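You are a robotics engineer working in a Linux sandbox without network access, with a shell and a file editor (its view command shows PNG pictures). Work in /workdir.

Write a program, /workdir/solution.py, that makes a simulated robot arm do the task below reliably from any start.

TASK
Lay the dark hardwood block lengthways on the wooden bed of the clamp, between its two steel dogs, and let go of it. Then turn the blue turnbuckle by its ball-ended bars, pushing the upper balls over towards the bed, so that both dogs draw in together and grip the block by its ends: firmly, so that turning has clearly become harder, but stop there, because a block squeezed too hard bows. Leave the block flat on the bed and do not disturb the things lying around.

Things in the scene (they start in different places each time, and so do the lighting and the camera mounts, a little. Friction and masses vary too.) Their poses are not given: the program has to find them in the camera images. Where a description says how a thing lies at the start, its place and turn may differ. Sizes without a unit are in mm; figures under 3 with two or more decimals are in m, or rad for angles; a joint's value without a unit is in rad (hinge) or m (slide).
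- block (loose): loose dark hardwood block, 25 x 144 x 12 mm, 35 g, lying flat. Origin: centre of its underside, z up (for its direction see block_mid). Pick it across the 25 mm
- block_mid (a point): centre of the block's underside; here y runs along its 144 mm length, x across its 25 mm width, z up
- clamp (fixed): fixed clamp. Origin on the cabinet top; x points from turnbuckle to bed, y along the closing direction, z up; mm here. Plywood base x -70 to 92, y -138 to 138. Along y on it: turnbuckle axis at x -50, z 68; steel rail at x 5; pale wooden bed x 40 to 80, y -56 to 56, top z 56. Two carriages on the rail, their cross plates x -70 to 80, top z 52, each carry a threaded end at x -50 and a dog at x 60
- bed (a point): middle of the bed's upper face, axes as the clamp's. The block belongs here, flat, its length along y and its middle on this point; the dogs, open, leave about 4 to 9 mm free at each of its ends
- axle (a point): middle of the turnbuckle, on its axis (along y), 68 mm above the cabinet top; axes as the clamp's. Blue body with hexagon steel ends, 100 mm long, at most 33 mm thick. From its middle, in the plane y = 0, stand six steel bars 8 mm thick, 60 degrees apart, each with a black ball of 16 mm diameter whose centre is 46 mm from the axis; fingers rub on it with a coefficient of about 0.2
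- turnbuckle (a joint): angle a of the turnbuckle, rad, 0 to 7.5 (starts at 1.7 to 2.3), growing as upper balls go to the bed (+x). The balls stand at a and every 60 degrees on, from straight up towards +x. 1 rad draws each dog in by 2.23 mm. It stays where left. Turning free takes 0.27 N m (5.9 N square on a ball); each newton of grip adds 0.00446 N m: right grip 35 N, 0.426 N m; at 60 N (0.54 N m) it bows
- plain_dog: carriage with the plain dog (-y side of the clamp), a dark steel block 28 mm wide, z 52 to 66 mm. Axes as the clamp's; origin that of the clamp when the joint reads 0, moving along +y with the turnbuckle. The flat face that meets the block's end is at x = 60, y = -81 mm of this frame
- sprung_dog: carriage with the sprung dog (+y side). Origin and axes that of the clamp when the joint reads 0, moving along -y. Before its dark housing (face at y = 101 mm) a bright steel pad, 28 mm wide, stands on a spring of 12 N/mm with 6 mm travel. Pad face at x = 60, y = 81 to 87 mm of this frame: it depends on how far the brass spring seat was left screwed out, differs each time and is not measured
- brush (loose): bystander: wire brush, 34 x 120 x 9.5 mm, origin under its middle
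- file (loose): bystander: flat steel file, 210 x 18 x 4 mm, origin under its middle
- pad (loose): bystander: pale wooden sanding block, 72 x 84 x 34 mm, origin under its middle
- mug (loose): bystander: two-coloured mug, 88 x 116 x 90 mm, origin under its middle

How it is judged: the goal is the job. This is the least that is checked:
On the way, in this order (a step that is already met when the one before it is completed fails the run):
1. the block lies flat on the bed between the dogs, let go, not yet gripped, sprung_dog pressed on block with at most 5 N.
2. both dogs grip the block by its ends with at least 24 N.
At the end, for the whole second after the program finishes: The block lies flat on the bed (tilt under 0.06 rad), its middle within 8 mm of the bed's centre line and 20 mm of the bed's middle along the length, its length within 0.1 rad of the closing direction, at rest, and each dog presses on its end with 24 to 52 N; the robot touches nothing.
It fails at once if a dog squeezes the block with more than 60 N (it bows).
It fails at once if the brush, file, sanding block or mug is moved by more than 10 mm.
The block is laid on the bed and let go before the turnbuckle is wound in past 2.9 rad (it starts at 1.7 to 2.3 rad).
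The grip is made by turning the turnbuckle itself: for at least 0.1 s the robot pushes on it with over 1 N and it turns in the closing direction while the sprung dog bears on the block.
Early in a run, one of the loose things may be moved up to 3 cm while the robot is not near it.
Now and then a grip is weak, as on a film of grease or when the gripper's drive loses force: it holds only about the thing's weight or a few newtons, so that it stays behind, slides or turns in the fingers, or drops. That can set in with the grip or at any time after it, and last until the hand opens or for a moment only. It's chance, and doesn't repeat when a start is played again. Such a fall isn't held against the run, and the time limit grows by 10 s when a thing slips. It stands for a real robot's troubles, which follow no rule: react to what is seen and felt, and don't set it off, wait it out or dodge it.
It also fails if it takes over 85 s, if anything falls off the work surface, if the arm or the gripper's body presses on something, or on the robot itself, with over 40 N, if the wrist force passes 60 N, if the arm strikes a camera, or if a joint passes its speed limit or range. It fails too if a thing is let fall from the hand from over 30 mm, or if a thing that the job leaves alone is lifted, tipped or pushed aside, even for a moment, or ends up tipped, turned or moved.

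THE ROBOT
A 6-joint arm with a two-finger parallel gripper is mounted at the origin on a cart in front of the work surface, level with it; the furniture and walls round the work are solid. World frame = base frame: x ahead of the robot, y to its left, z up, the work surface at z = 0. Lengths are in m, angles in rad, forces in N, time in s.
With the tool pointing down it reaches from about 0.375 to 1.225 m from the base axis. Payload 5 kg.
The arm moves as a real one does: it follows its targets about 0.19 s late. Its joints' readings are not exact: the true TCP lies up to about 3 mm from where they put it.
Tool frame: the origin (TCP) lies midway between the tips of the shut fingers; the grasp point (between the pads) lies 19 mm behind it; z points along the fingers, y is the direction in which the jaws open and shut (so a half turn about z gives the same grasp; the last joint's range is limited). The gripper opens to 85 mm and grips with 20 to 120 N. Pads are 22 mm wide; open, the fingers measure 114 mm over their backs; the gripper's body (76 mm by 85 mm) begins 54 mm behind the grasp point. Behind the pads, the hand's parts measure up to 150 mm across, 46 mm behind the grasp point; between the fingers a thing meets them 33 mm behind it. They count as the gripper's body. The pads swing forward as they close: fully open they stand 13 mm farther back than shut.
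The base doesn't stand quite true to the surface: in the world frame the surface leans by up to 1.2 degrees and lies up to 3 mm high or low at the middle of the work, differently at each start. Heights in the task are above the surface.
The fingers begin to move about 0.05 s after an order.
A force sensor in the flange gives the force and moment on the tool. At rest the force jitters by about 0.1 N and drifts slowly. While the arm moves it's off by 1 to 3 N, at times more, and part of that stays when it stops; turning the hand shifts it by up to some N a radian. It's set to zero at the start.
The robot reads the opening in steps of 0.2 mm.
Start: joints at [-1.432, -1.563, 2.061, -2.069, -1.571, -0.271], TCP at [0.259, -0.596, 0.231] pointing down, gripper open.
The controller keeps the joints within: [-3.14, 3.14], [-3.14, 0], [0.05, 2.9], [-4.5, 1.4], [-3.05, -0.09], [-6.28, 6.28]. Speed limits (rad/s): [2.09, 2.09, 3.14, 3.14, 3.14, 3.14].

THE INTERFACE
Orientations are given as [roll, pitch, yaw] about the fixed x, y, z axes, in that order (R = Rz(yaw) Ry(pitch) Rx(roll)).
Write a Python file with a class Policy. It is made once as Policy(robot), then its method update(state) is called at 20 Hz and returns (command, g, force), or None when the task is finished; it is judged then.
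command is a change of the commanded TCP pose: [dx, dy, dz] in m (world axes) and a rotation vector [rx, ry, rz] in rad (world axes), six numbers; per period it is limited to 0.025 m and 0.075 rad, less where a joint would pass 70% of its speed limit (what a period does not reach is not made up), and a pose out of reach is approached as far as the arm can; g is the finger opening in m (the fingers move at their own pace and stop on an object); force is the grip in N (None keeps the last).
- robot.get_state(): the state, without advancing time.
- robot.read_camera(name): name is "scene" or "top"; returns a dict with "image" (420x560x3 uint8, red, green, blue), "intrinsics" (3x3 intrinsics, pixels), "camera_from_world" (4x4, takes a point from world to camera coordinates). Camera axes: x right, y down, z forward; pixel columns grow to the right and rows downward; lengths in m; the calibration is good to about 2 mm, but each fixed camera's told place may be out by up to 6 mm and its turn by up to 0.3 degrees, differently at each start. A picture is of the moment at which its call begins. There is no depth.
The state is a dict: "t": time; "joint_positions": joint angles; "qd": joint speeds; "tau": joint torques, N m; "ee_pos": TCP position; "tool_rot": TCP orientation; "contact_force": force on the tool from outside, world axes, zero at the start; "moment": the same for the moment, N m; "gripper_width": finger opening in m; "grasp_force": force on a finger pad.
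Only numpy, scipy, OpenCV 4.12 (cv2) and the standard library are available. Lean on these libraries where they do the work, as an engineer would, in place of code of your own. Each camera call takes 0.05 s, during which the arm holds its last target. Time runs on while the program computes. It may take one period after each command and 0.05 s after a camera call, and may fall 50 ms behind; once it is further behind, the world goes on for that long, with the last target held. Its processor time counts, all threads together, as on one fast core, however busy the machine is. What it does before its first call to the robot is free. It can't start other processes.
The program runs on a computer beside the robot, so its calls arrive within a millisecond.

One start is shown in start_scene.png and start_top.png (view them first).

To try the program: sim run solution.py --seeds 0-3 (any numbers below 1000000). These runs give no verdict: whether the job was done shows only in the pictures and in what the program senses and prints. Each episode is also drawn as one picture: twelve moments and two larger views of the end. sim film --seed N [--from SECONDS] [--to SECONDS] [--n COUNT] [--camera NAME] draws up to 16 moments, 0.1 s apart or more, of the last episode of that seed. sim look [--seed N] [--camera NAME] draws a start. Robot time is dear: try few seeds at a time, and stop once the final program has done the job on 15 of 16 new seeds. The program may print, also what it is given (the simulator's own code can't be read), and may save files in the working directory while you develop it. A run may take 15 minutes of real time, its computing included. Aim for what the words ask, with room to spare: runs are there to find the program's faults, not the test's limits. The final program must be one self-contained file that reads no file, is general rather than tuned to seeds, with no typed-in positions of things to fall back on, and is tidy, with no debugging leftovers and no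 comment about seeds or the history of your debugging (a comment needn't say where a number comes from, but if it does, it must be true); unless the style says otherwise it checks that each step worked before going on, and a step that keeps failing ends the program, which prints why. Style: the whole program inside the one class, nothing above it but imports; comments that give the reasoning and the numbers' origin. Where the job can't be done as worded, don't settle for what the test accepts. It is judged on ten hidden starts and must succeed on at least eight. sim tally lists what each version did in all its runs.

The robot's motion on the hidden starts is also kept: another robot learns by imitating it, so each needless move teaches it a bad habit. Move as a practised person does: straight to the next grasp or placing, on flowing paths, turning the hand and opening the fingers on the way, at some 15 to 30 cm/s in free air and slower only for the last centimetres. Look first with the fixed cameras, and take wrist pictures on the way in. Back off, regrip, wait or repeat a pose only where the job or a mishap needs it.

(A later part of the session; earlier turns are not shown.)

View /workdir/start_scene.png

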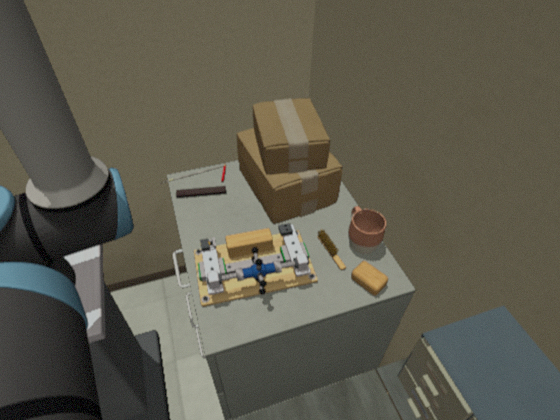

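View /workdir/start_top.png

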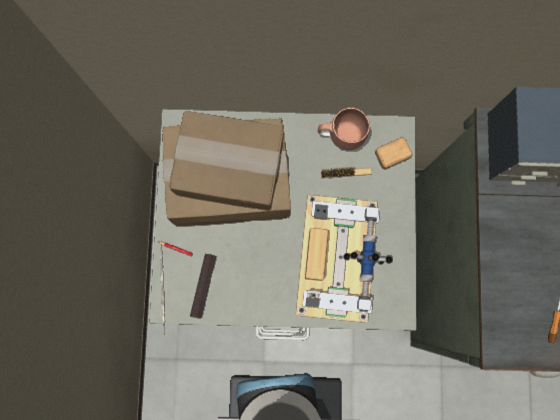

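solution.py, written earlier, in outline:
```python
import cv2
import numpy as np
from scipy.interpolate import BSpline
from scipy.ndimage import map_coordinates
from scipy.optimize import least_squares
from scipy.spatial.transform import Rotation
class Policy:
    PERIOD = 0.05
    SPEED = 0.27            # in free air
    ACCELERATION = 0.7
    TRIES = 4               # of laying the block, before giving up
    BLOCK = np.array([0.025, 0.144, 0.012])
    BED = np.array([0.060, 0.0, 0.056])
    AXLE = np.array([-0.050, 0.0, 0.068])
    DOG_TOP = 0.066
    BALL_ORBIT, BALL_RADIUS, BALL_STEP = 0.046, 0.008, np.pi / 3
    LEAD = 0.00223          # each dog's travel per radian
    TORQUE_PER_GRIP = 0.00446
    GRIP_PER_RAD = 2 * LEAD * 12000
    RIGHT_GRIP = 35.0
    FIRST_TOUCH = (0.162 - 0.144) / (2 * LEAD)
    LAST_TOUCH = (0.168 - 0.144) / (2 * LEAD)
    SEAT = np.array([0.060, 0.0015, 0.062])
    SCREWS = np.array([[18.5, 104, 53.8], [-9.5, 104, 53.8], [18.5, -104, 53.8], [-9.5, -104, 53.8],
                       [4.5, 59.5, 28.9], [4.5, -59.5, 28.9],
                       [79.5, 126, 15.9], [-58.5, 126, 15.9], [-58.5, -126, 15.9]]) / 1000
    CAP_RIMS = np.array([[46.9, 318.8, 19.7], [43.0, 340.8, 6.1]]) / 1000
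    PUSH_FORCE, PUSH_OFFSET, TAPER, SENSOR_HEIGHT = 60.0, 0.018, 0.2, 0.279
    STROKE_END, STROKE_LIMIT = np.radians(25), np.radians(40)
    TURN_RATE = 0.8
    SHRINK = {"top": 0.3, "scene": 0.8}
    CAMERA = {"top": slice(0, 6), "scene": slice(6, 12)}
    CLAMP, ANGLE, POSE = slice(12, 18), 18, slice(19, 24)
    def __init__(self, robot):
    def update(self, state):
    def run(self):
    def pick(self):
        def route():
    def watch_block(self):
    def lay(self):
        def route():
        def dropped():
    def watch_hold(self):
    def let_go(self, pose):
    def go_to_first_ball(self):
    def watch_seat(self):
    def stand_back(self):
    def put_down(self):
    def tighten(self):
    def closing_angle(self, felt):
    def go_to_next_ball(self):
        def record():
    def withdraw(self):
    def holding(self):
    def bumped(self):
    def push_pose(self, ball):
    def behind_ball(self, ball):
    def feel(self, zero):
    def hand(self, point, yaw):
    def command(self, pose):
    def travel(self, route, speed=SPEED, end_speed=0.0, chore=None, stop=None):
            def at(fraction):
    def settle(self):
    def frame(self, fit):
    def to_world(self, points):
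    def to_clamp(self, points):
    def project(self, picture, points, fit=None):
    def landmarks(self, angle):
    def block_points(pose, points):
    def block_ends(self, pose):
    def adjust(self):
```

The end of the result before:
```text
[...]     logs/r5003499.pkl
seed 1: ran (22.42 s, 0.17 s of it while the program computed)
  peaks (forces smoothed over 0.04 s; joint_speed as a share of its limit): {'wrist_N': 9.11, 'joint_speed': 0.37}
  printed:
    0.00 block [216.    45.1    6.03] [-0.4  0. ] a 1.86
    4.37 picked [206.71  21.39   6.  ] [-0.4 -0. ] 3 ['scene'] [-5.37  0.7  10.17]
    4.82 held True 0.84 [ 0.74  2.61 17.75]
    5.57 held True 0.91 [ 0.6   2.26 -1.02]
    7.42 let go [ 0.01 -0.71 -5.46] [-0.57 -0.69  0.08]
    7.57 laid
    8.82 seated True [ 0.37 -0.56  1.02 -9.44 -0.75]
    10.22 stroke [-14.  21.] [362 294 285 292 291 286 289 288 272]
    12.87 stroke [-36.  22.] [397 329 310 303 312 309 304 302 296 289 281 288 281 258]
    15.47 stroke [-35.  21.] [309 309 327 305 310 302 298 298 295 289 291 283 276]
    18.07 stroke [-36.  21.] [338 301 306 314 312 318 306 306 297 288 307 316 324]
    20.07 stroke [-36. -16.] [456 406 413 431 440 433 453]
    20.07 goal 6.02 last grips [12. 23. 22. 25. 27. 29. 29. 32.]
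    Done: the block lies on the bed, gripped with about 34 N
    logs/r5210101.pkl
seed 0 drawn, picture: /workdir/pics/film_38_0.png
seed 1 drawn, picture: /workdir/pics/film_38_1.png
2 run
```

```bash
cd /workdir; cat > lg.py <<'E'
import pickle,sys,numpy as np
from solution import Policy
np.set_printoptions(precision=1,suppress=True,linewidth=200)
log,pics,fit=pickle.load(open(sys.argv[1],'rb'));p=Policy(None);p.fit=fit;A,_=p.frame(fit)
for l in log[::int(sys.argv[4]) if len(sys.argv)>4 else 1]:
    if float(sys.argv[2])<=l['t']<=float(sys.argv[3]): print('%.2f %-5s'%(l['t'],l['ph']),p.to_clamp(l['ee_pos'])*1e3,p.to_clamp(l['cmd'][:3])*1e3,l['contact_force']@A,'%.1f %.1f'%(l['gripper_width']*1e3,l['grasp_force']))
E
python3 lg.py logs/r5210101.pkl 3.3 13.9
```

View /workdir/pics/film_38_1.png

```text
3.32 pick  [178.5  50.5 114.5] [204.3  27.7  53.9] [ 3.  -1.1  2.3] 55.0 0.0
3.37 pick  [185.6  44.2 102.3] [205.3  25.8  44.7] [ 3.5 -1.1  0.3] 55.0 0.0
3.42 pick  [191.8  38.6  88.6] [205.9  24.4  36.5] [ 4.6 -4.1  0.9] 55.0 0.0
3.47 pick  [196.5  34.2  75.5] [206.3  23.5  29.1] [ 4.3 -2.6 -0.3] 55.0 0.0
3.52 pick  [199.9  30.7  63.7] [206.6  22.8  22.7] [ 3.9 -0.4 -0.4] 55.0 0.0
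3.57 pick  [202.2  28.1  53.1] [206.7  22.4  17.3] [ 3.6 -1.4 -2. ] 55.0 0.0
3.62 pick  [203.9  26.2  43.8] [206.8  22.   12.8] [ 3.4 -2.8 -1.6] 55.0 0.0
3.67 pick  [204.9  24.8  35.6] [206.8  21.8   9.3] [ 4.  -1.6 -1.1] 55.0 0.0
3.72 pick  [205.6  23.8  28.5] [206.8  21.7   6.7] [ 3.7 -2.3 -0.5] 55.0 0.0
3.77 pick  [206.1  23.1  22.4] [206.8  21.6   5. ] [ 4.4 -2.3 -1. ] 55.0 0.0
3.82 pick  [206.4  22.7  17.3] [206.7  21.5   4.2] [ 3.7 -2.9 -0.8] 55.0 0.0
3.87 pick  [206.6  22.3  13.2] [206.7  21.5   4. ] [ 3.6 -1.7 -0.9] 55.0 0.0
3.92 pick  [206.6  22.1  10. ] [206.7  21.5   4. ] [ 4.  -1.4 -0.8] 55.0 0.0
3.97 pick  [206.7  21.9   7.8] [206.7  21.5   4. ] [ 3.7 -2.  -1. ] 55.0 0.0
4.02 pick  [206.7  21.8   6.2] [206.7  21.5   4. ] [ 3.7 -1.7 -0.4] 55.0 0.0
4.07 pick  [206.7  21.7   5.3] [206.7  21.5   4. ] [ 4.1 -2.3 -0. ] 55.0 0.0
4.12 pick  [206.7  21.6   4.7] [206.7  21.5   4. ] [ 3.7 -2.2  0. ] 55.0 0.0
4.17 pick  [206.7  21.6   4.4] [206.7  21.5   4. ] [ 3.7 -1.8 -0.3] 49.0 0.0
4.22 pick  [206.7  21.5   4.2] [206.7  21.5   4. ] [ 3.4 -2.  -0.1] 41.8 0.0
4.27 pick  [206.7  21.5   4.1] [206.7  21.5   4. ] [ 3.6 -2.  -0.1] 34.2 0.0
4.32 pick  [206.7  21.5   4.1] [206.7  21.5   4. ] [ 2.6 -2.  -0.1] 26.8 0.0
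4.37 lay   [206.7  21.3   4.2] [206.7  21.5   5.7] [4.4 2.6 9.3] 24.1 29.5
4.42 lay   [206.7  21.4   4.2] [206.7  21.6   9.2] [4.1 1.7 8.6] 24.1 29.4
4.47 lay   [206.7  21.4   4.3] [206.5  21.7  14.5] [ 3.8 -2.  -1. ] 23.9 29.5
4.52 lay   [206.7  21.6   4.9] [206.2  21.8  21.5] [ 3.7 -2.3 -1.1] 23.9 29.5
4.57 lay   [206.7  21.7   6.6] [205.5  22.1  30.2] [ 3.7 -2.5 -1.2] 23.9 29.5
4.62 lay   [206.6  21.8   9.6] [204.2  22.5  40.5] [ 3.5 -2.3 -1.1] 24.7 10.7
4.67 lay   [206.4  21.9  14.1] [202.1  23.2  51.2] [ 3.2 -2.6 -2.1] 24.7 8.8
4.72 lay   [206.   22.   20.1] [199.   24.   61.4] [ 3.4 -2.6 -1.6] 24.7 8.5
4.77 lay   [205.2  22.2  27.7] [194.9  25.1  71.1] [ 3.7 -2.5 -1.3] 24.7 8.2
4.82 lay   [203.9  22.5  36.5] [189.6  26.4  79.7] [ 4.1 -2.1 -1.4] 24.7 8.2
4.92 lay   [199.7  23.2  54.7] [175.5  29.8  91.9] [ 3.8 -1.9  0.2] 24.7 8.2
4.97 lay   [197.4  23.8  61.9] [167.3  31.8  95. ] [ 3.2 -2.  -0.3] 24.7 8.2
5.02 lay   [193.5  25.   69.2] [158.8  33.8  96.3] [ 4.9 -2.1 -0.2] 24.7 8.2
5.07 lay   [187.2  26.5  77. ] [150.2  35.7  96.4] [ 4.2 -1.5  0.3] 24.7 8.2
5.12 lay   [179.7  28.1  83.9] [141.4  37.2  96.4] [ 4.3 -2.3  0.7] 24.7 8.2
5.17 lay   [171.6  29.9  88.8] [132.5  38.3  96.4] [ 4.1 -2.   1. ] 24.7 8.2
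5.22 lay   [163.3  31.8  92. ] [123.3  38.7  96.4] [ 5.5 -2.2 -0. ] 24.7 8.2
5.27 lay   [154.9  33.7  93.9] [113.9  38.3  96.4] [ 5.1 -2.4 -1.1] 24.7 8.2
5.32 lay   [146.2  35.3  95. ] [104.3  36.5  96.4] [ 4.8 -1.1  0.6] 24.7 8.2
5.37 lay   [137.4  36.4  95.6] [94.6 33.1 96.5] [ 4.9 -1.4 -0.4] 24.7 8.2
5.42 lay   [128.4  37.   95.9] [85.6 27.4 96.5] [ 4.9 -1.6 -1.7] 24.7 8.2
5.47 lay   [119.2  36.6  96.1] [78.3 20.2 96.4] [ 5.5 -1.1 -0.4] 24.7 8.2
5.52 lay   [110.   35.   96.2] [72.1 13.7 94.5] [ 5.6 -1.   0.7] 24.7 8.2
5.57 lay   [100.9  32.   96.3] [67.1  8.6 90.3] [ 6.  -3.3  0.6] 24.7 8.2
5.67 lay   [85.1 22.8 95.9] [61.6  2.8 78.5] [ 3.7 -2.9 -0.5] 24.7 8.2
5.72 lay   [79.5 18.7 95.1] [60.7  1.8 73.6] [ 5.4 -1.  -0.8] 24.7 8.2
5.77 lay   [74.5 14.5 92.8] [60.3  1.3 69.5] [ 6.2 -1.5  1.1] 24.7 8.2
5.82 lay   [69.9 10.2 88.3] [60.1  1.1 66.4] [ 5.2 -1.9 -0.5] 24.7 8.2
5.87 lay   [66.3  6.9 83. ] [60.   1.  64.2] [ 5.  -2.9 -0.3] 24.7 8.2
5.92 lay   [63.9  4.7 77.9] [60.   0.9 62.9] [ 5.6 -1.7 -1.1] 24.7 8.2
5.97 lay   [62.4  3.3 73.5] [60.   0.9 62.4] [ 5.1 -1.1 -1.1] 24.7 8.2
6.02 lay   [61.4  2.4 69.9] [60.   0.9 62.3] [ 6.  -2.2 -1. ] 24.7 8.2
6.07 lay   [60.8  1.9 67.2] [60.   0.9 62.1] [ 5.2 -2.6 -0.1] 24.7 8.2
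6.12 lay   [60.5  1.5 65.3] [60.   0.9 61.8] [ 6.  -2.1 -0.8] 24.7 8.2
6.17 lay   [60.3  1.3 64. ] [60.   0.9 61.6] [ 5.3 -1.8 -0.6] 24.7 8.2
6.22 lay   [60.2  1.2 63.2] [60.   0.9 61.3] [ 6.  -1.6 -0. ] 24.7 8.2
6.27 lay   [60.1  1.1 62.6] [60.   0.9 61.1] [ 5.8 -1.5 -0.2] 24.7 8.2
6.32 lay   [60.1  1.  62.2] [60.   0.9 60.8] [ 5.7 -1.4 -0.6] 24.7 8.2
6.37 lay   [60.1  1.  61.8] [60.   0.9 60.6] [ 5.6 -1.4 -0.6] 24.7 8.2
6.42 lay   [60.   1.  61.5] [60.   0.9 60.3] [ 5.8 -1.6 -0.1] 24.7 8.2
6.47 lay   [60.   1.  61.2] [60.   0.9 60.1] [ 5.9 -1.7 -0.4] 24.7 8.2
6.52 lay   [60.  1. 61.] [60.   0.9 59.8] [ 5.5 -1.7 -0.2] 24.7 8.2
6.57 lay   [60.   1.  60.7] [60.   0.9 59.6] [ 6.  -2.  -0.3] 24.7 8.2
6.62 lay   [60.   1.  60.5] [60.   0.9 59.3] [ 5.7 -1.9 -0.2] 24.7 8.2
6.67 lay   [60.   0.9 60.2] [60.   0.9 59.1] [ 5.9 -1.8  1.5] 24.7 8.3
6.72 lay   [60.   0.9 60. ] [60.   0.9 58.8] [ 5.8 -1.8  1.2] 24.7 8.4
6.77 lay   [60.   0.8 59.8] [60.   0.9 58.6] [ 5.9 -2.   1.3] 24.7 8.2
6.82 lay   [60.   0.8 59.5] [60.   0.9 58.3] [ 6.2 -2.1  0.8] 24.7 8.2
6.87 lay   [60.   0.9 59.2] [60.   0.9 58.1] [ 6.3 -2.3  1. ] 24.7 8.2
6.92 lay   [60.   0.8 59. ] [60.   0.9 57.8] [ 6.3 -1.8  0.9] 24.7 8.2
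6.97 lay   [60.   0.8 58.8] [60.   0.9 57.6] [ 6.2 -2.2  1.5] 24.7 8.2
7.02 lay   [60.   0.8 58.5] [60.   0.9 57.3] [ 6.  -2.4  1.3] 24.7 8.2
7.07 lay   [60.   0.8 58.3] [60.   0.9 57.1] [ 5.9 -2.4  1. ] 24.7 8.2
7.12 lay   [60.   0.8 58. ] [60.   0.9 56.8] [ 6.2 -1.7  1.3] 24.7 8.2
7.17 lay   [60.   0.8 57.8] [60.   0.9 56.6] [ 5.9 -2.   1. ] 24.7 8.2
7.22 lay   [60.   0.8 57.5] [60.   0.9 56.3] [ 6.2 -2.1  1.2] 24.7 8.2
7.27 lay   [60.   0.8 57.3] [60.   0.9 56.1] [ 5.6 -2.1  1.1] 24.7 8.2
7.32 lay   [60.   0.8 57. ] [60.   0.8 55.8] [ 5.6 -1.9  1.4] 24.7 8.2
7.37 lay   [60.   0.8 56.8] [60.   0.8 55.6] [ 5.7 -1.7  1.5] 24.7 8.2
7.42 lay   [60.   0.8 56.5] [60.   0.9 57.5] [ 5.6 -1.7  1.1] 24.7 8.2
7.47 lay   [60.   0.8 56.3] [60.   0.9 57.5] [ 5.6 -2.   1.5] 24.7 8.2
7.52 lay   [60.   0.9 56.2] [60.   0.9 57.5] [ 5.6 -1.5  0.3] 30.7 0.0
7.57 first [60.   0.9 56.5] [60.   0.9 59.3] [ 5.5 -1.4  0.3] 38.1 0.0
7.62 first [60.   0.9 56.8] [59.9  0.9 62.8] [ 5.8 -1.6 -0.1] 41.8 0.0
7.67 first [60.   0.9 57.3] [59.7  1.  68. ] [ 5.1 -2.  -0.1] 42.0 0.0
7.72 first [60.   1.  58.2] [59.2  1.1 75. ] [ 5.6 -2.2  0. ] 42.0 0.0
7.77 first [60.  1. 60.] [58.2  1.2 83.7] [ 5.2 -2.1 -0. ] 42.0 0.0
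7.82 first [59.9  1.1 63. ] [56.3  1.3 93.5] [ 5.8 -1.2  0.2] 42.0 0.0
7.87 first [59.6  1.2 67.6] [ 53.6   1.4 103.1] [ 5.9 -1.5 -1.4] 42.0 0.0
7.92 first [59.   1.2 73.6] [ 49.8   1.5 112.4] [ 5.2 -1.  -0.4] 42.0 0.0
7.97 first [57.9  1.2 81. ] [ 44.8   1.6 121.1] [ 6.4 -2.8 -0.5] 42.0 0.0
8.07 first [54.   1.  97.3] [ 31.    1.6 135.4] [ 7.1 -1.   1. ] 42.0 0.0
8.12 first [ 51.9   1.  104. ] [ 22.5   1.6 140.6] [ 6.7 -2.3 -0. ] 36.0 0.0
8.17 first [ 48.4   1.3 111. ] [ 13.2   1.6 144.3] [ 7.  -2.2 -1.7] 28.6 0.0
8.22 first [ 42.4   1.3 119.3] [  3.5   1.5 146.6] [ 7.6 -2.2 -1.6] 21.2 0.0
8.27 first [ 34.8   1.1 127.3] [ -6.4   1.4 147.8] [ 6.2 -1.4  0.6] 13.8 0.0
8.32 first [ 26.5   0.9 133.8] [-16.4   1.3 148. ] [ 5.8 -1.2  0.8] 6.2 0.0
8.37 first [ 17.7   0.8 138.9] [-26.4   1.2 147.6] [ 6.2 -1.3  1.7] 0.4 0.0
8.42 first [  8.5   0.8 142.4] [-36.4   1.1 146.5] [ 6.  -2.3  1.9] 0.0 0.0
8.47 first [ -1.1   0.8 144.7] [-46.2   1.  144.6] [ 5.9 -2.2  0.1] 0.0 0.0
8.52 first [-10.7   0.8 145.9] [-55.7   0.9 141.8] [ 6.2 -1.1  0.6] 0.0 0.0
8.57 first [-20.6   0.7 146.2] [-64.8   0.7 137.5] [ 6.  -1.9 -0.2] 0.0 0.0
8.62 first [-30.3   0.6 145.6] [-72.4   0.6 132.2] [ 6.8 -2.2 -0.5] 0.0 0.0
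8.67 first [-40.1   0.5 144.2] [-78.1   0.5 126.1] [ 6.1 -1.2  0.2] 0.0 0.0
8.72 first [-49.5   0.4 141.7] [-82.    0.4 119.9] [ 5.4 -1.7  0.1] 0.0 0.0
8.77 first [-58.2   0.2 138.2] [-84.4   0.3 114.1] [ 5.1 -2.7  0.7] 0.0 0.0
8.82 first [-65.8   0.2 133.7] [-85.8   0.2 108.9] [ 4.  -2.2  0.6] 0.0 0.0
8.92 first [-76.7   0.2 123.5] [-87.    0.1 100.3] [ 5.1 -0.7 -1.2] 0.0 0.0
8.97 first [-79.9   0.2 119.4] [-87.    0.   98.2] [ 4.8 -1.7 -0. ] 0.0 0.0
9.02 first [-82.4   0.1 115. ] [-87.1   0.   96.7] [ 4.6 -1.9  0.1] 0.0 0.0
9.07 first [-84.2   0.  110. ] [-87.1   0.   96.4] [ 5.2 -2.2 -0.2] 0.0 0.0
9.12 first [-85.3   0.1 105.5] [-85.3   0.   97.3] [ 5.1 -1.7 -0. ] 0.0 0.0
9.17 push  [-86.    0.1 102.1] [-83.4   0.   98.2] [ 5.2 -1.8 -0.5] 0.0 0.0
9.22 push  [-86.2   0.2  99.8] [-81.6   0.   99.1] [ 5.4 -2.2  0. ] 0.0 0.0
9.27 push  [-85.8   0.1  98.7] [-79.7   0.   99.8] [ 5.7 -2.1 -0.5] 0.0 0.0
9.32 push  [-84.9   0.1  98.4] [-77.8  -0.  100.5] [ 5.7 -1.9 -0.4] 0.0 0.0
9.37 push  [-83.7   0.1  98.6] [-75.9   0.  101.1] [ 5.  -2.   0.1] 0.0 0.0
9.42 push  [-82.2   0.1  99. ] [-74.   -0.  101.7] [-0.7 -1.5 -2.8] -0.0 3.2
9.47 push  [-80.8   0.   99.6] [-72.1   0.  102.1] [-0.  -1.5 -2.1] -0.0 2.7
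9.52 push  [-79.1   0.  100.2] [-70.2  -0.  102.5] [-0.  -1.1 -1.8] -0.0 2.7
9.57 push  [-77.3   0.  100.8] [-68.3   0.  102.8] [ 0.1 -1.5 -1.8] -0.0 2.7
9.62 push  [-75.5  -0.  101.3] [-66.4  -0.  103.1] [ 0.1 -1.2 -1.5] -0.0 2.7
9.67 push  [-73.6  -0.  101.8] [-64.5  -0.  103.3] [-0.4 -2.1 -2.1] -0.0 2.8
9.72 push  [-71.7  -0.  102.3] [-62.6   0.  103.4] [-0.3 -1.9 -1.7] -0.0 2.8
9.77 push  [-69.8  -0.1 102.7] [-60.7   0.  103.4] [-0.4 -1.7 -1.1] -0.0 2.9
9.82 push  [-67.9  -0.1 102.9] [-58.8   0.  103.3] [-0.6 -2.  -1. ] -0.0 2.9
9.87 push  [-66.1  -0.1 103.2] [-57.   -0.  103.2] [-0.8 -2.  -1.2] -0.0 2.9
9.92 push  [-64.2  -0.1 103.3] [-55.2   0.  103. ] [-0.6 -1.4 -1.1] -0.0 2.9
9.97 push  [-62.3  -0.1 103.4] [-53.4   0.  102.8] [-0.7 -1.5 -0.8] -0.0 2.9
10.02 push  [-60.5  -0.2 103.5] [-51.6   0.  102.5] [-0.4 -1.8 -1.1] -0.0 2.9
10.07 push  [-58.6  -0.1 103.4] [-50.1  -0.  102.1] [-0.6 -2.4 -0.8] -0.0 2.8
10.12 push  [-56.8  -0.1 103.2] [-50.1  -0.  102.1] [-1.2 -2.  -0.6] -0.0 2.8
10.17 push  [-55.   -0.2 103. ] [-50.1  -0.  102.1] [-0.7 -1.9  0.3] -0.0 2.8
10.22 hop   [-53.4  -0.1 102.8] [-50.2  -0.  103.9] [-1.  -2.5 -0.2] -0.0 2.8
10.27 hop   [-52.3  -0.1 102.6] [-50.8  -0.  107.3] [-1.  -2.4 -0.4] -0.0 2.8
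10.32 hop   [-51.6  -0.1 102.7] [-52.3  -0.  112.3] [-0.9 -2.4 -0.5] -0.0 2.8
10.37 hop   [-51.2  -0.1 103.3] [-55.8   0.  118.4] [-0.2 -2.1 -0.5] -0.0 2.5
10.42 hop   [-51.1   0.  104.9] [-61.9   0.  123.5] [ 5.4 -2.  -1. ] -0.0 0.2
10.47 hop   [-51.6   0.2 107.6] [-69.4  -0.  126.4] [ 6.2 -2.2 -0.9] -0.0 0.0
10.52 hop   [-53.3   0.2 111.4] [-77.3   0.  127.5] [ 5.6 -2.4 -0.9] 0.0 0.0
10.57 hop   [-56.6   0.  115.7] [-85.2   0.  127.2] [ 6.7 -2.  -0.9] 0.0 0.0
10.62 hop   [-61.5  -0.1 119.7] [-92.8   0.  124.6] [ 6.3 -3.  -0.2] 0.0 0.0
10.67 hop   [-67.4  -0.2 122.7] [-98.7  -0.  119.4] [ 6.3 -1.4  0.8] 0.0 0.0
10.72 hop   [-74.2  -0.3 124.4] [-102.4    0.   112.3] [ 5.5 -1.5  1.4] 0.0 0.0
10.77 hop   [-81.2  -0.4 124.5] [-104.3   -0.   105.3] [ 6.1 -1.2  0.7] 0.0 0.0
10.82 hop   [-87.8  -0.5 122.7] [-105.2   -0.    99. ] [ 6.3 -1.1  1.1] 0.0 0.0
10.87 hop   [-93.4  -0.5 119. ] [-105.4   -0.    93.7] [ 5.2 -0.8  1.2] 0.0 0.0
10.92 hop   [-97.7  -0.4 114. ] [-105.4   -0.    89.3] [ 5.5 -2.4  1.1] 0.0 0.0
10.97 hop   [-100.7   -0.3  108.5] [-105.3   -0.    86. ] [ 5.5 -2.   1.5] 0.0 0.0
11.02 hop   [-102.6   -0.2  102.9] [-105.1   -0.    83.5] [ 5.  -1.7  0.2] 0.0 0.0
11.07 hop   [-103.8   -0.1   97.7] [-105.   -0.   82.] [ 5.5 -1.   0.4] 0.0 0.0
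11.12 hop   [-104.4   -0.1   93.2] [-104.9   -0.    81.1] [ 5.3 -2.2 -0.1] 0.0 0.0
11.17 hop   [-104.7    0.    89.4] [-103.6   -0.    82.8] [ 5.1 -2.1 -0. ] 0.0 0.0
11.22 push  [-104.8    0.1   86.6] [-102.2    0.    84.4] [ 5.7 -2.   0.1] 0.0 0.0
11.27 push  [-104.7    0.1   84.5] [-100.7    0.    85.9] [ 5.3 -2.2 -0.7] 0.0 0.0
11.32 push  [-104.2    0.1   83.7] [-99.2   0.   87.4] [ 5.8 -2.1 -0.2] 0.0 0.0
11.37 push  [-103.4    0.1   83.8] [-97.6   0.   88.9] [ 5.5 -2.4  0.1] 0.0 0.0
11.42 push  [-102.4    0.1   84.5] [-96.    0.   90.2] [ 5.4 -2.3 -0.5] 0.0 0.0
11.47 push  [-101.2    0.1   85.6] [-94.3  -0.   91.5] [ 5.1 -2.7 -0.5] 0.0 0.0
11.52 push  [-99.8   0.   86.8] [-92.7  -0.   92.8] [ 4.9 -2.3 -0.1] 0.0 0.0
11.57 push  [-98.4   0.   88.1] [-91.   0.  94.] [-1.3 -1.7 -3.2] -0.0 3.3
11.62 push  [-97.1  -0.   89.5] [-89.2  -0.   95.1] [-0.2 -0.9 -2.7] -0.0 2.6
11.67 push  [-95.5  -0.   90.8] [-87.4   0.   96.2] [-0.8 -1.2 -2.7] -0.0 2.6
11.72 push  [-93.9  -0.   92.1] [-85.6  -0.   97.1] [-0.7 -1.8 -2.3] -0.0 2.6
11.77 push  [-92.3  -0.   93.3] [-83.8  -0.   98.1] [ 0.2 -2.  -2.1] -0.0 2.6
11.82 push  [-90.5  -0.   94.4] [-82.    0.   98.9] [ 0.1 -1.9 -2.2] -0.0 2.6
11.87 push  [-88.8  -0.1  95.5] [-80.1   0.   99.7] [-0.  -1.5 -2. ] -0.0 2.6
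11.92 push  [-87.   -0.   96.5] [-78.2  -0.  100.4] [ 0.5 -1.8 -2. ] -0.0 2.6
11.97 push  [-85.2  -0.   97.5] [-76.3  -0.  101. ] [-0.8 -2.5 -2. ] -0.0 2.7
12.02 push  [-83.4  -0.1  98.4] [-74.4  -0.  101.6] [-0.5 -3.  -2.5] -0.0 2.6
12.07 push  [-81.5  -0.1  99.2] [-72.5   0.  102. ] [-0.2 -2.2 -2.3] -0.0 2.7
12.12 push  [-79.7  -0.   99.9] [-70.6  -0.  102.4] [ 0.2 -2.2 -2.4] -0.0 2.7
12.17 push  [-77.8  -0.1 100.6] [-68.7  -0.  102.8] [ 0.3 -2.  -2.6] -0.0 2.7
12.22 push  [-75.9  -0.1 101.2] [-66.8   0.  103. ] [ 0.1 -2.4 -1.7] -0.0 2.7
12.27 push  [-74.   -0.1 101.7] [-64.9   0.  103.2] [ 0.1 -1.9 -2.4] -0.0 2.8
12.32 push  [-72.1  -0.1 102.2] [-63.   -0.  103.3] [-0.7 -2.  -2.1] -0.0 2.8
12.37 push  [-70.2  -0.1 102.6] [-61.1  -0.  103.4] [-0.7 -1.7 -2.1] -0.0 2.9
12.42 push  [-68.3  -0.1 102.9] [-59.2  -0.  103.4] [-0.9 -1.6 -0.8] -0.0 2.9
12.47 push  [-66.4  -0.1 103.1] [-57.4   0.  103.3] [-0.2 -1.7 -0.6] -0.0 2.9
12.52 push  [-64.6  -0.1 103.3] [-55.5   0.  103.1] [-0.2 -1.4  0.3] -0.0 2.9
12.57 push  [-62.7  -0.1 103.4] [-53.7  -0.  102.8] [-0.4 -2.  -0.1] -0.0 2.9
12.62 push  [-60.8  -0.1 103.5] [-51.9   0.  102.5] [-0.6 -2.   0. ] -0.0 2.9
12.67 push  [-59.   -0.1 103.4] [-50.2  -0.  102.1] [-0.7 -2.  -0.4] -0.0 2.8
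12.72 push  [-57.1  -0.1 103.3] [-50.1  -0.  102.1] [-1.3 -1.3  0. ] -0.0 2.8
12.77 push  [-55.3  -0.2 103.1] [-50.1  -0.  102.1] [-1.3 -1.2  0.2] -0.0 2.8
12.82 push  [-53.7  -0.1 102.8] [-50.1  -0.  102.1] [-0.6 -2.3 -0.7] -0.0 2.8
12.87 hop   [-52.4  -0.1 102.6] [-50.2  -0.  103.9] [-0.5 -2.2 -0.5] -0.0 2.8
12.92 hop   [-51.7  -0.1 102.6] [-50.8  -0.  107.3] [-0.7 -2.2 -0.2] -0.0 2.8
12.97 hop   [-51.2  -0.1 102.6] [-52.2  -0.  112.4] [-0.5 -2.1 -0.3] -0.0 2.8
13.02 hop   [-51.   -0.1 103.3] [-55.6  -0.  118.5] [ 0.1 -1.9 -0.5] -0.0 2.2
13.07 hop   [-51.    0.1 104.8] [-61.5   0.  123.8] [ 5.7 -2.1 -0.6] -0.0 0.0
13.12 hop   [-51.4   0.1 107.6] [-68.8  -0.  126.9] [ 6.9 -2.  -0.6] -0.0 0.0
13.17 hop   [-53.1   0.2 111.4] [-76.7  -0.  128.1] [ 7.3 -1.8  0.3] 0.0 0.0
13.22 hop   [-56.4   0.  115.9] [-84.7   0.  127.9] [ 6.2 -3.2  1. ] 0.0 0.0
13.27 hop   [-61.1  -0.1 119.9] [-92.2   0.  125.3] [ 7.5 -3.   0.5] 0.0 0.0
13.32 hop   [-67.   -0.2 123.1] [-98.1  -0.  120. ] [ 7.4 -2.8  0.6] 0.0 0.0
13.37 hop   [-73.7  -0.3 124.9] [-101.8    0.   112.9] [ 6.6 -2.2  1.4] 0.0 0.0
13.42 hop   [-80.7  -0.5 125.1] [-103.7    0.   105.9] [ 5.1 -1.7  0.7] 0.0 0.0
13.47 hop   [-87.3  -0.5 123.2] [-104.5    0.    99.6] [ 4.3 -1.8  1.7] 0.0 0.0
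13.52 hop   [-92.8  -0.5 119.6] [-104.7   -0.    94.4] [ 4.9 -2.   0.7] 0.0 0.0
13.57 hop   [-97.1  -0.5 114.6] [-104.7    0.    90.1] [ 4.4 -2.   1.2] 0.0 0.0
13.62 hop   [-100.    -0.3  109. ] [-104.6    0.    86.7] [ 4.7 -1.6 -0. ] 0.0 0.0
13.67 hop   [-101.9   -0.2  103.5] [-104.4   -0.    84.3] [ 5.4 -3.1 -0.1] 0.0 0.0
13.72 hop   [-103.1   -0.1   98.4] [-104.3   -0.    82.8] [ 5.1 -1.4 -0.8] 0.0 0.0
13.77 hop   [-103.7   -0.    93.9] [-104.2    0.    82. ] [ 5.3 -2.8 -0.5] 0.0 0.0
13.82 hop   [-104.     0.    90.2] [-102.8    0.    83.6] [ 4.8 -2.9 -0.9] 0.0 0.0
13.87 push  [-104.1    0.1   87.3] [-101.4    0.    85.2] [ 5.7 -2.5 -0.6] 0.0 0.0
```

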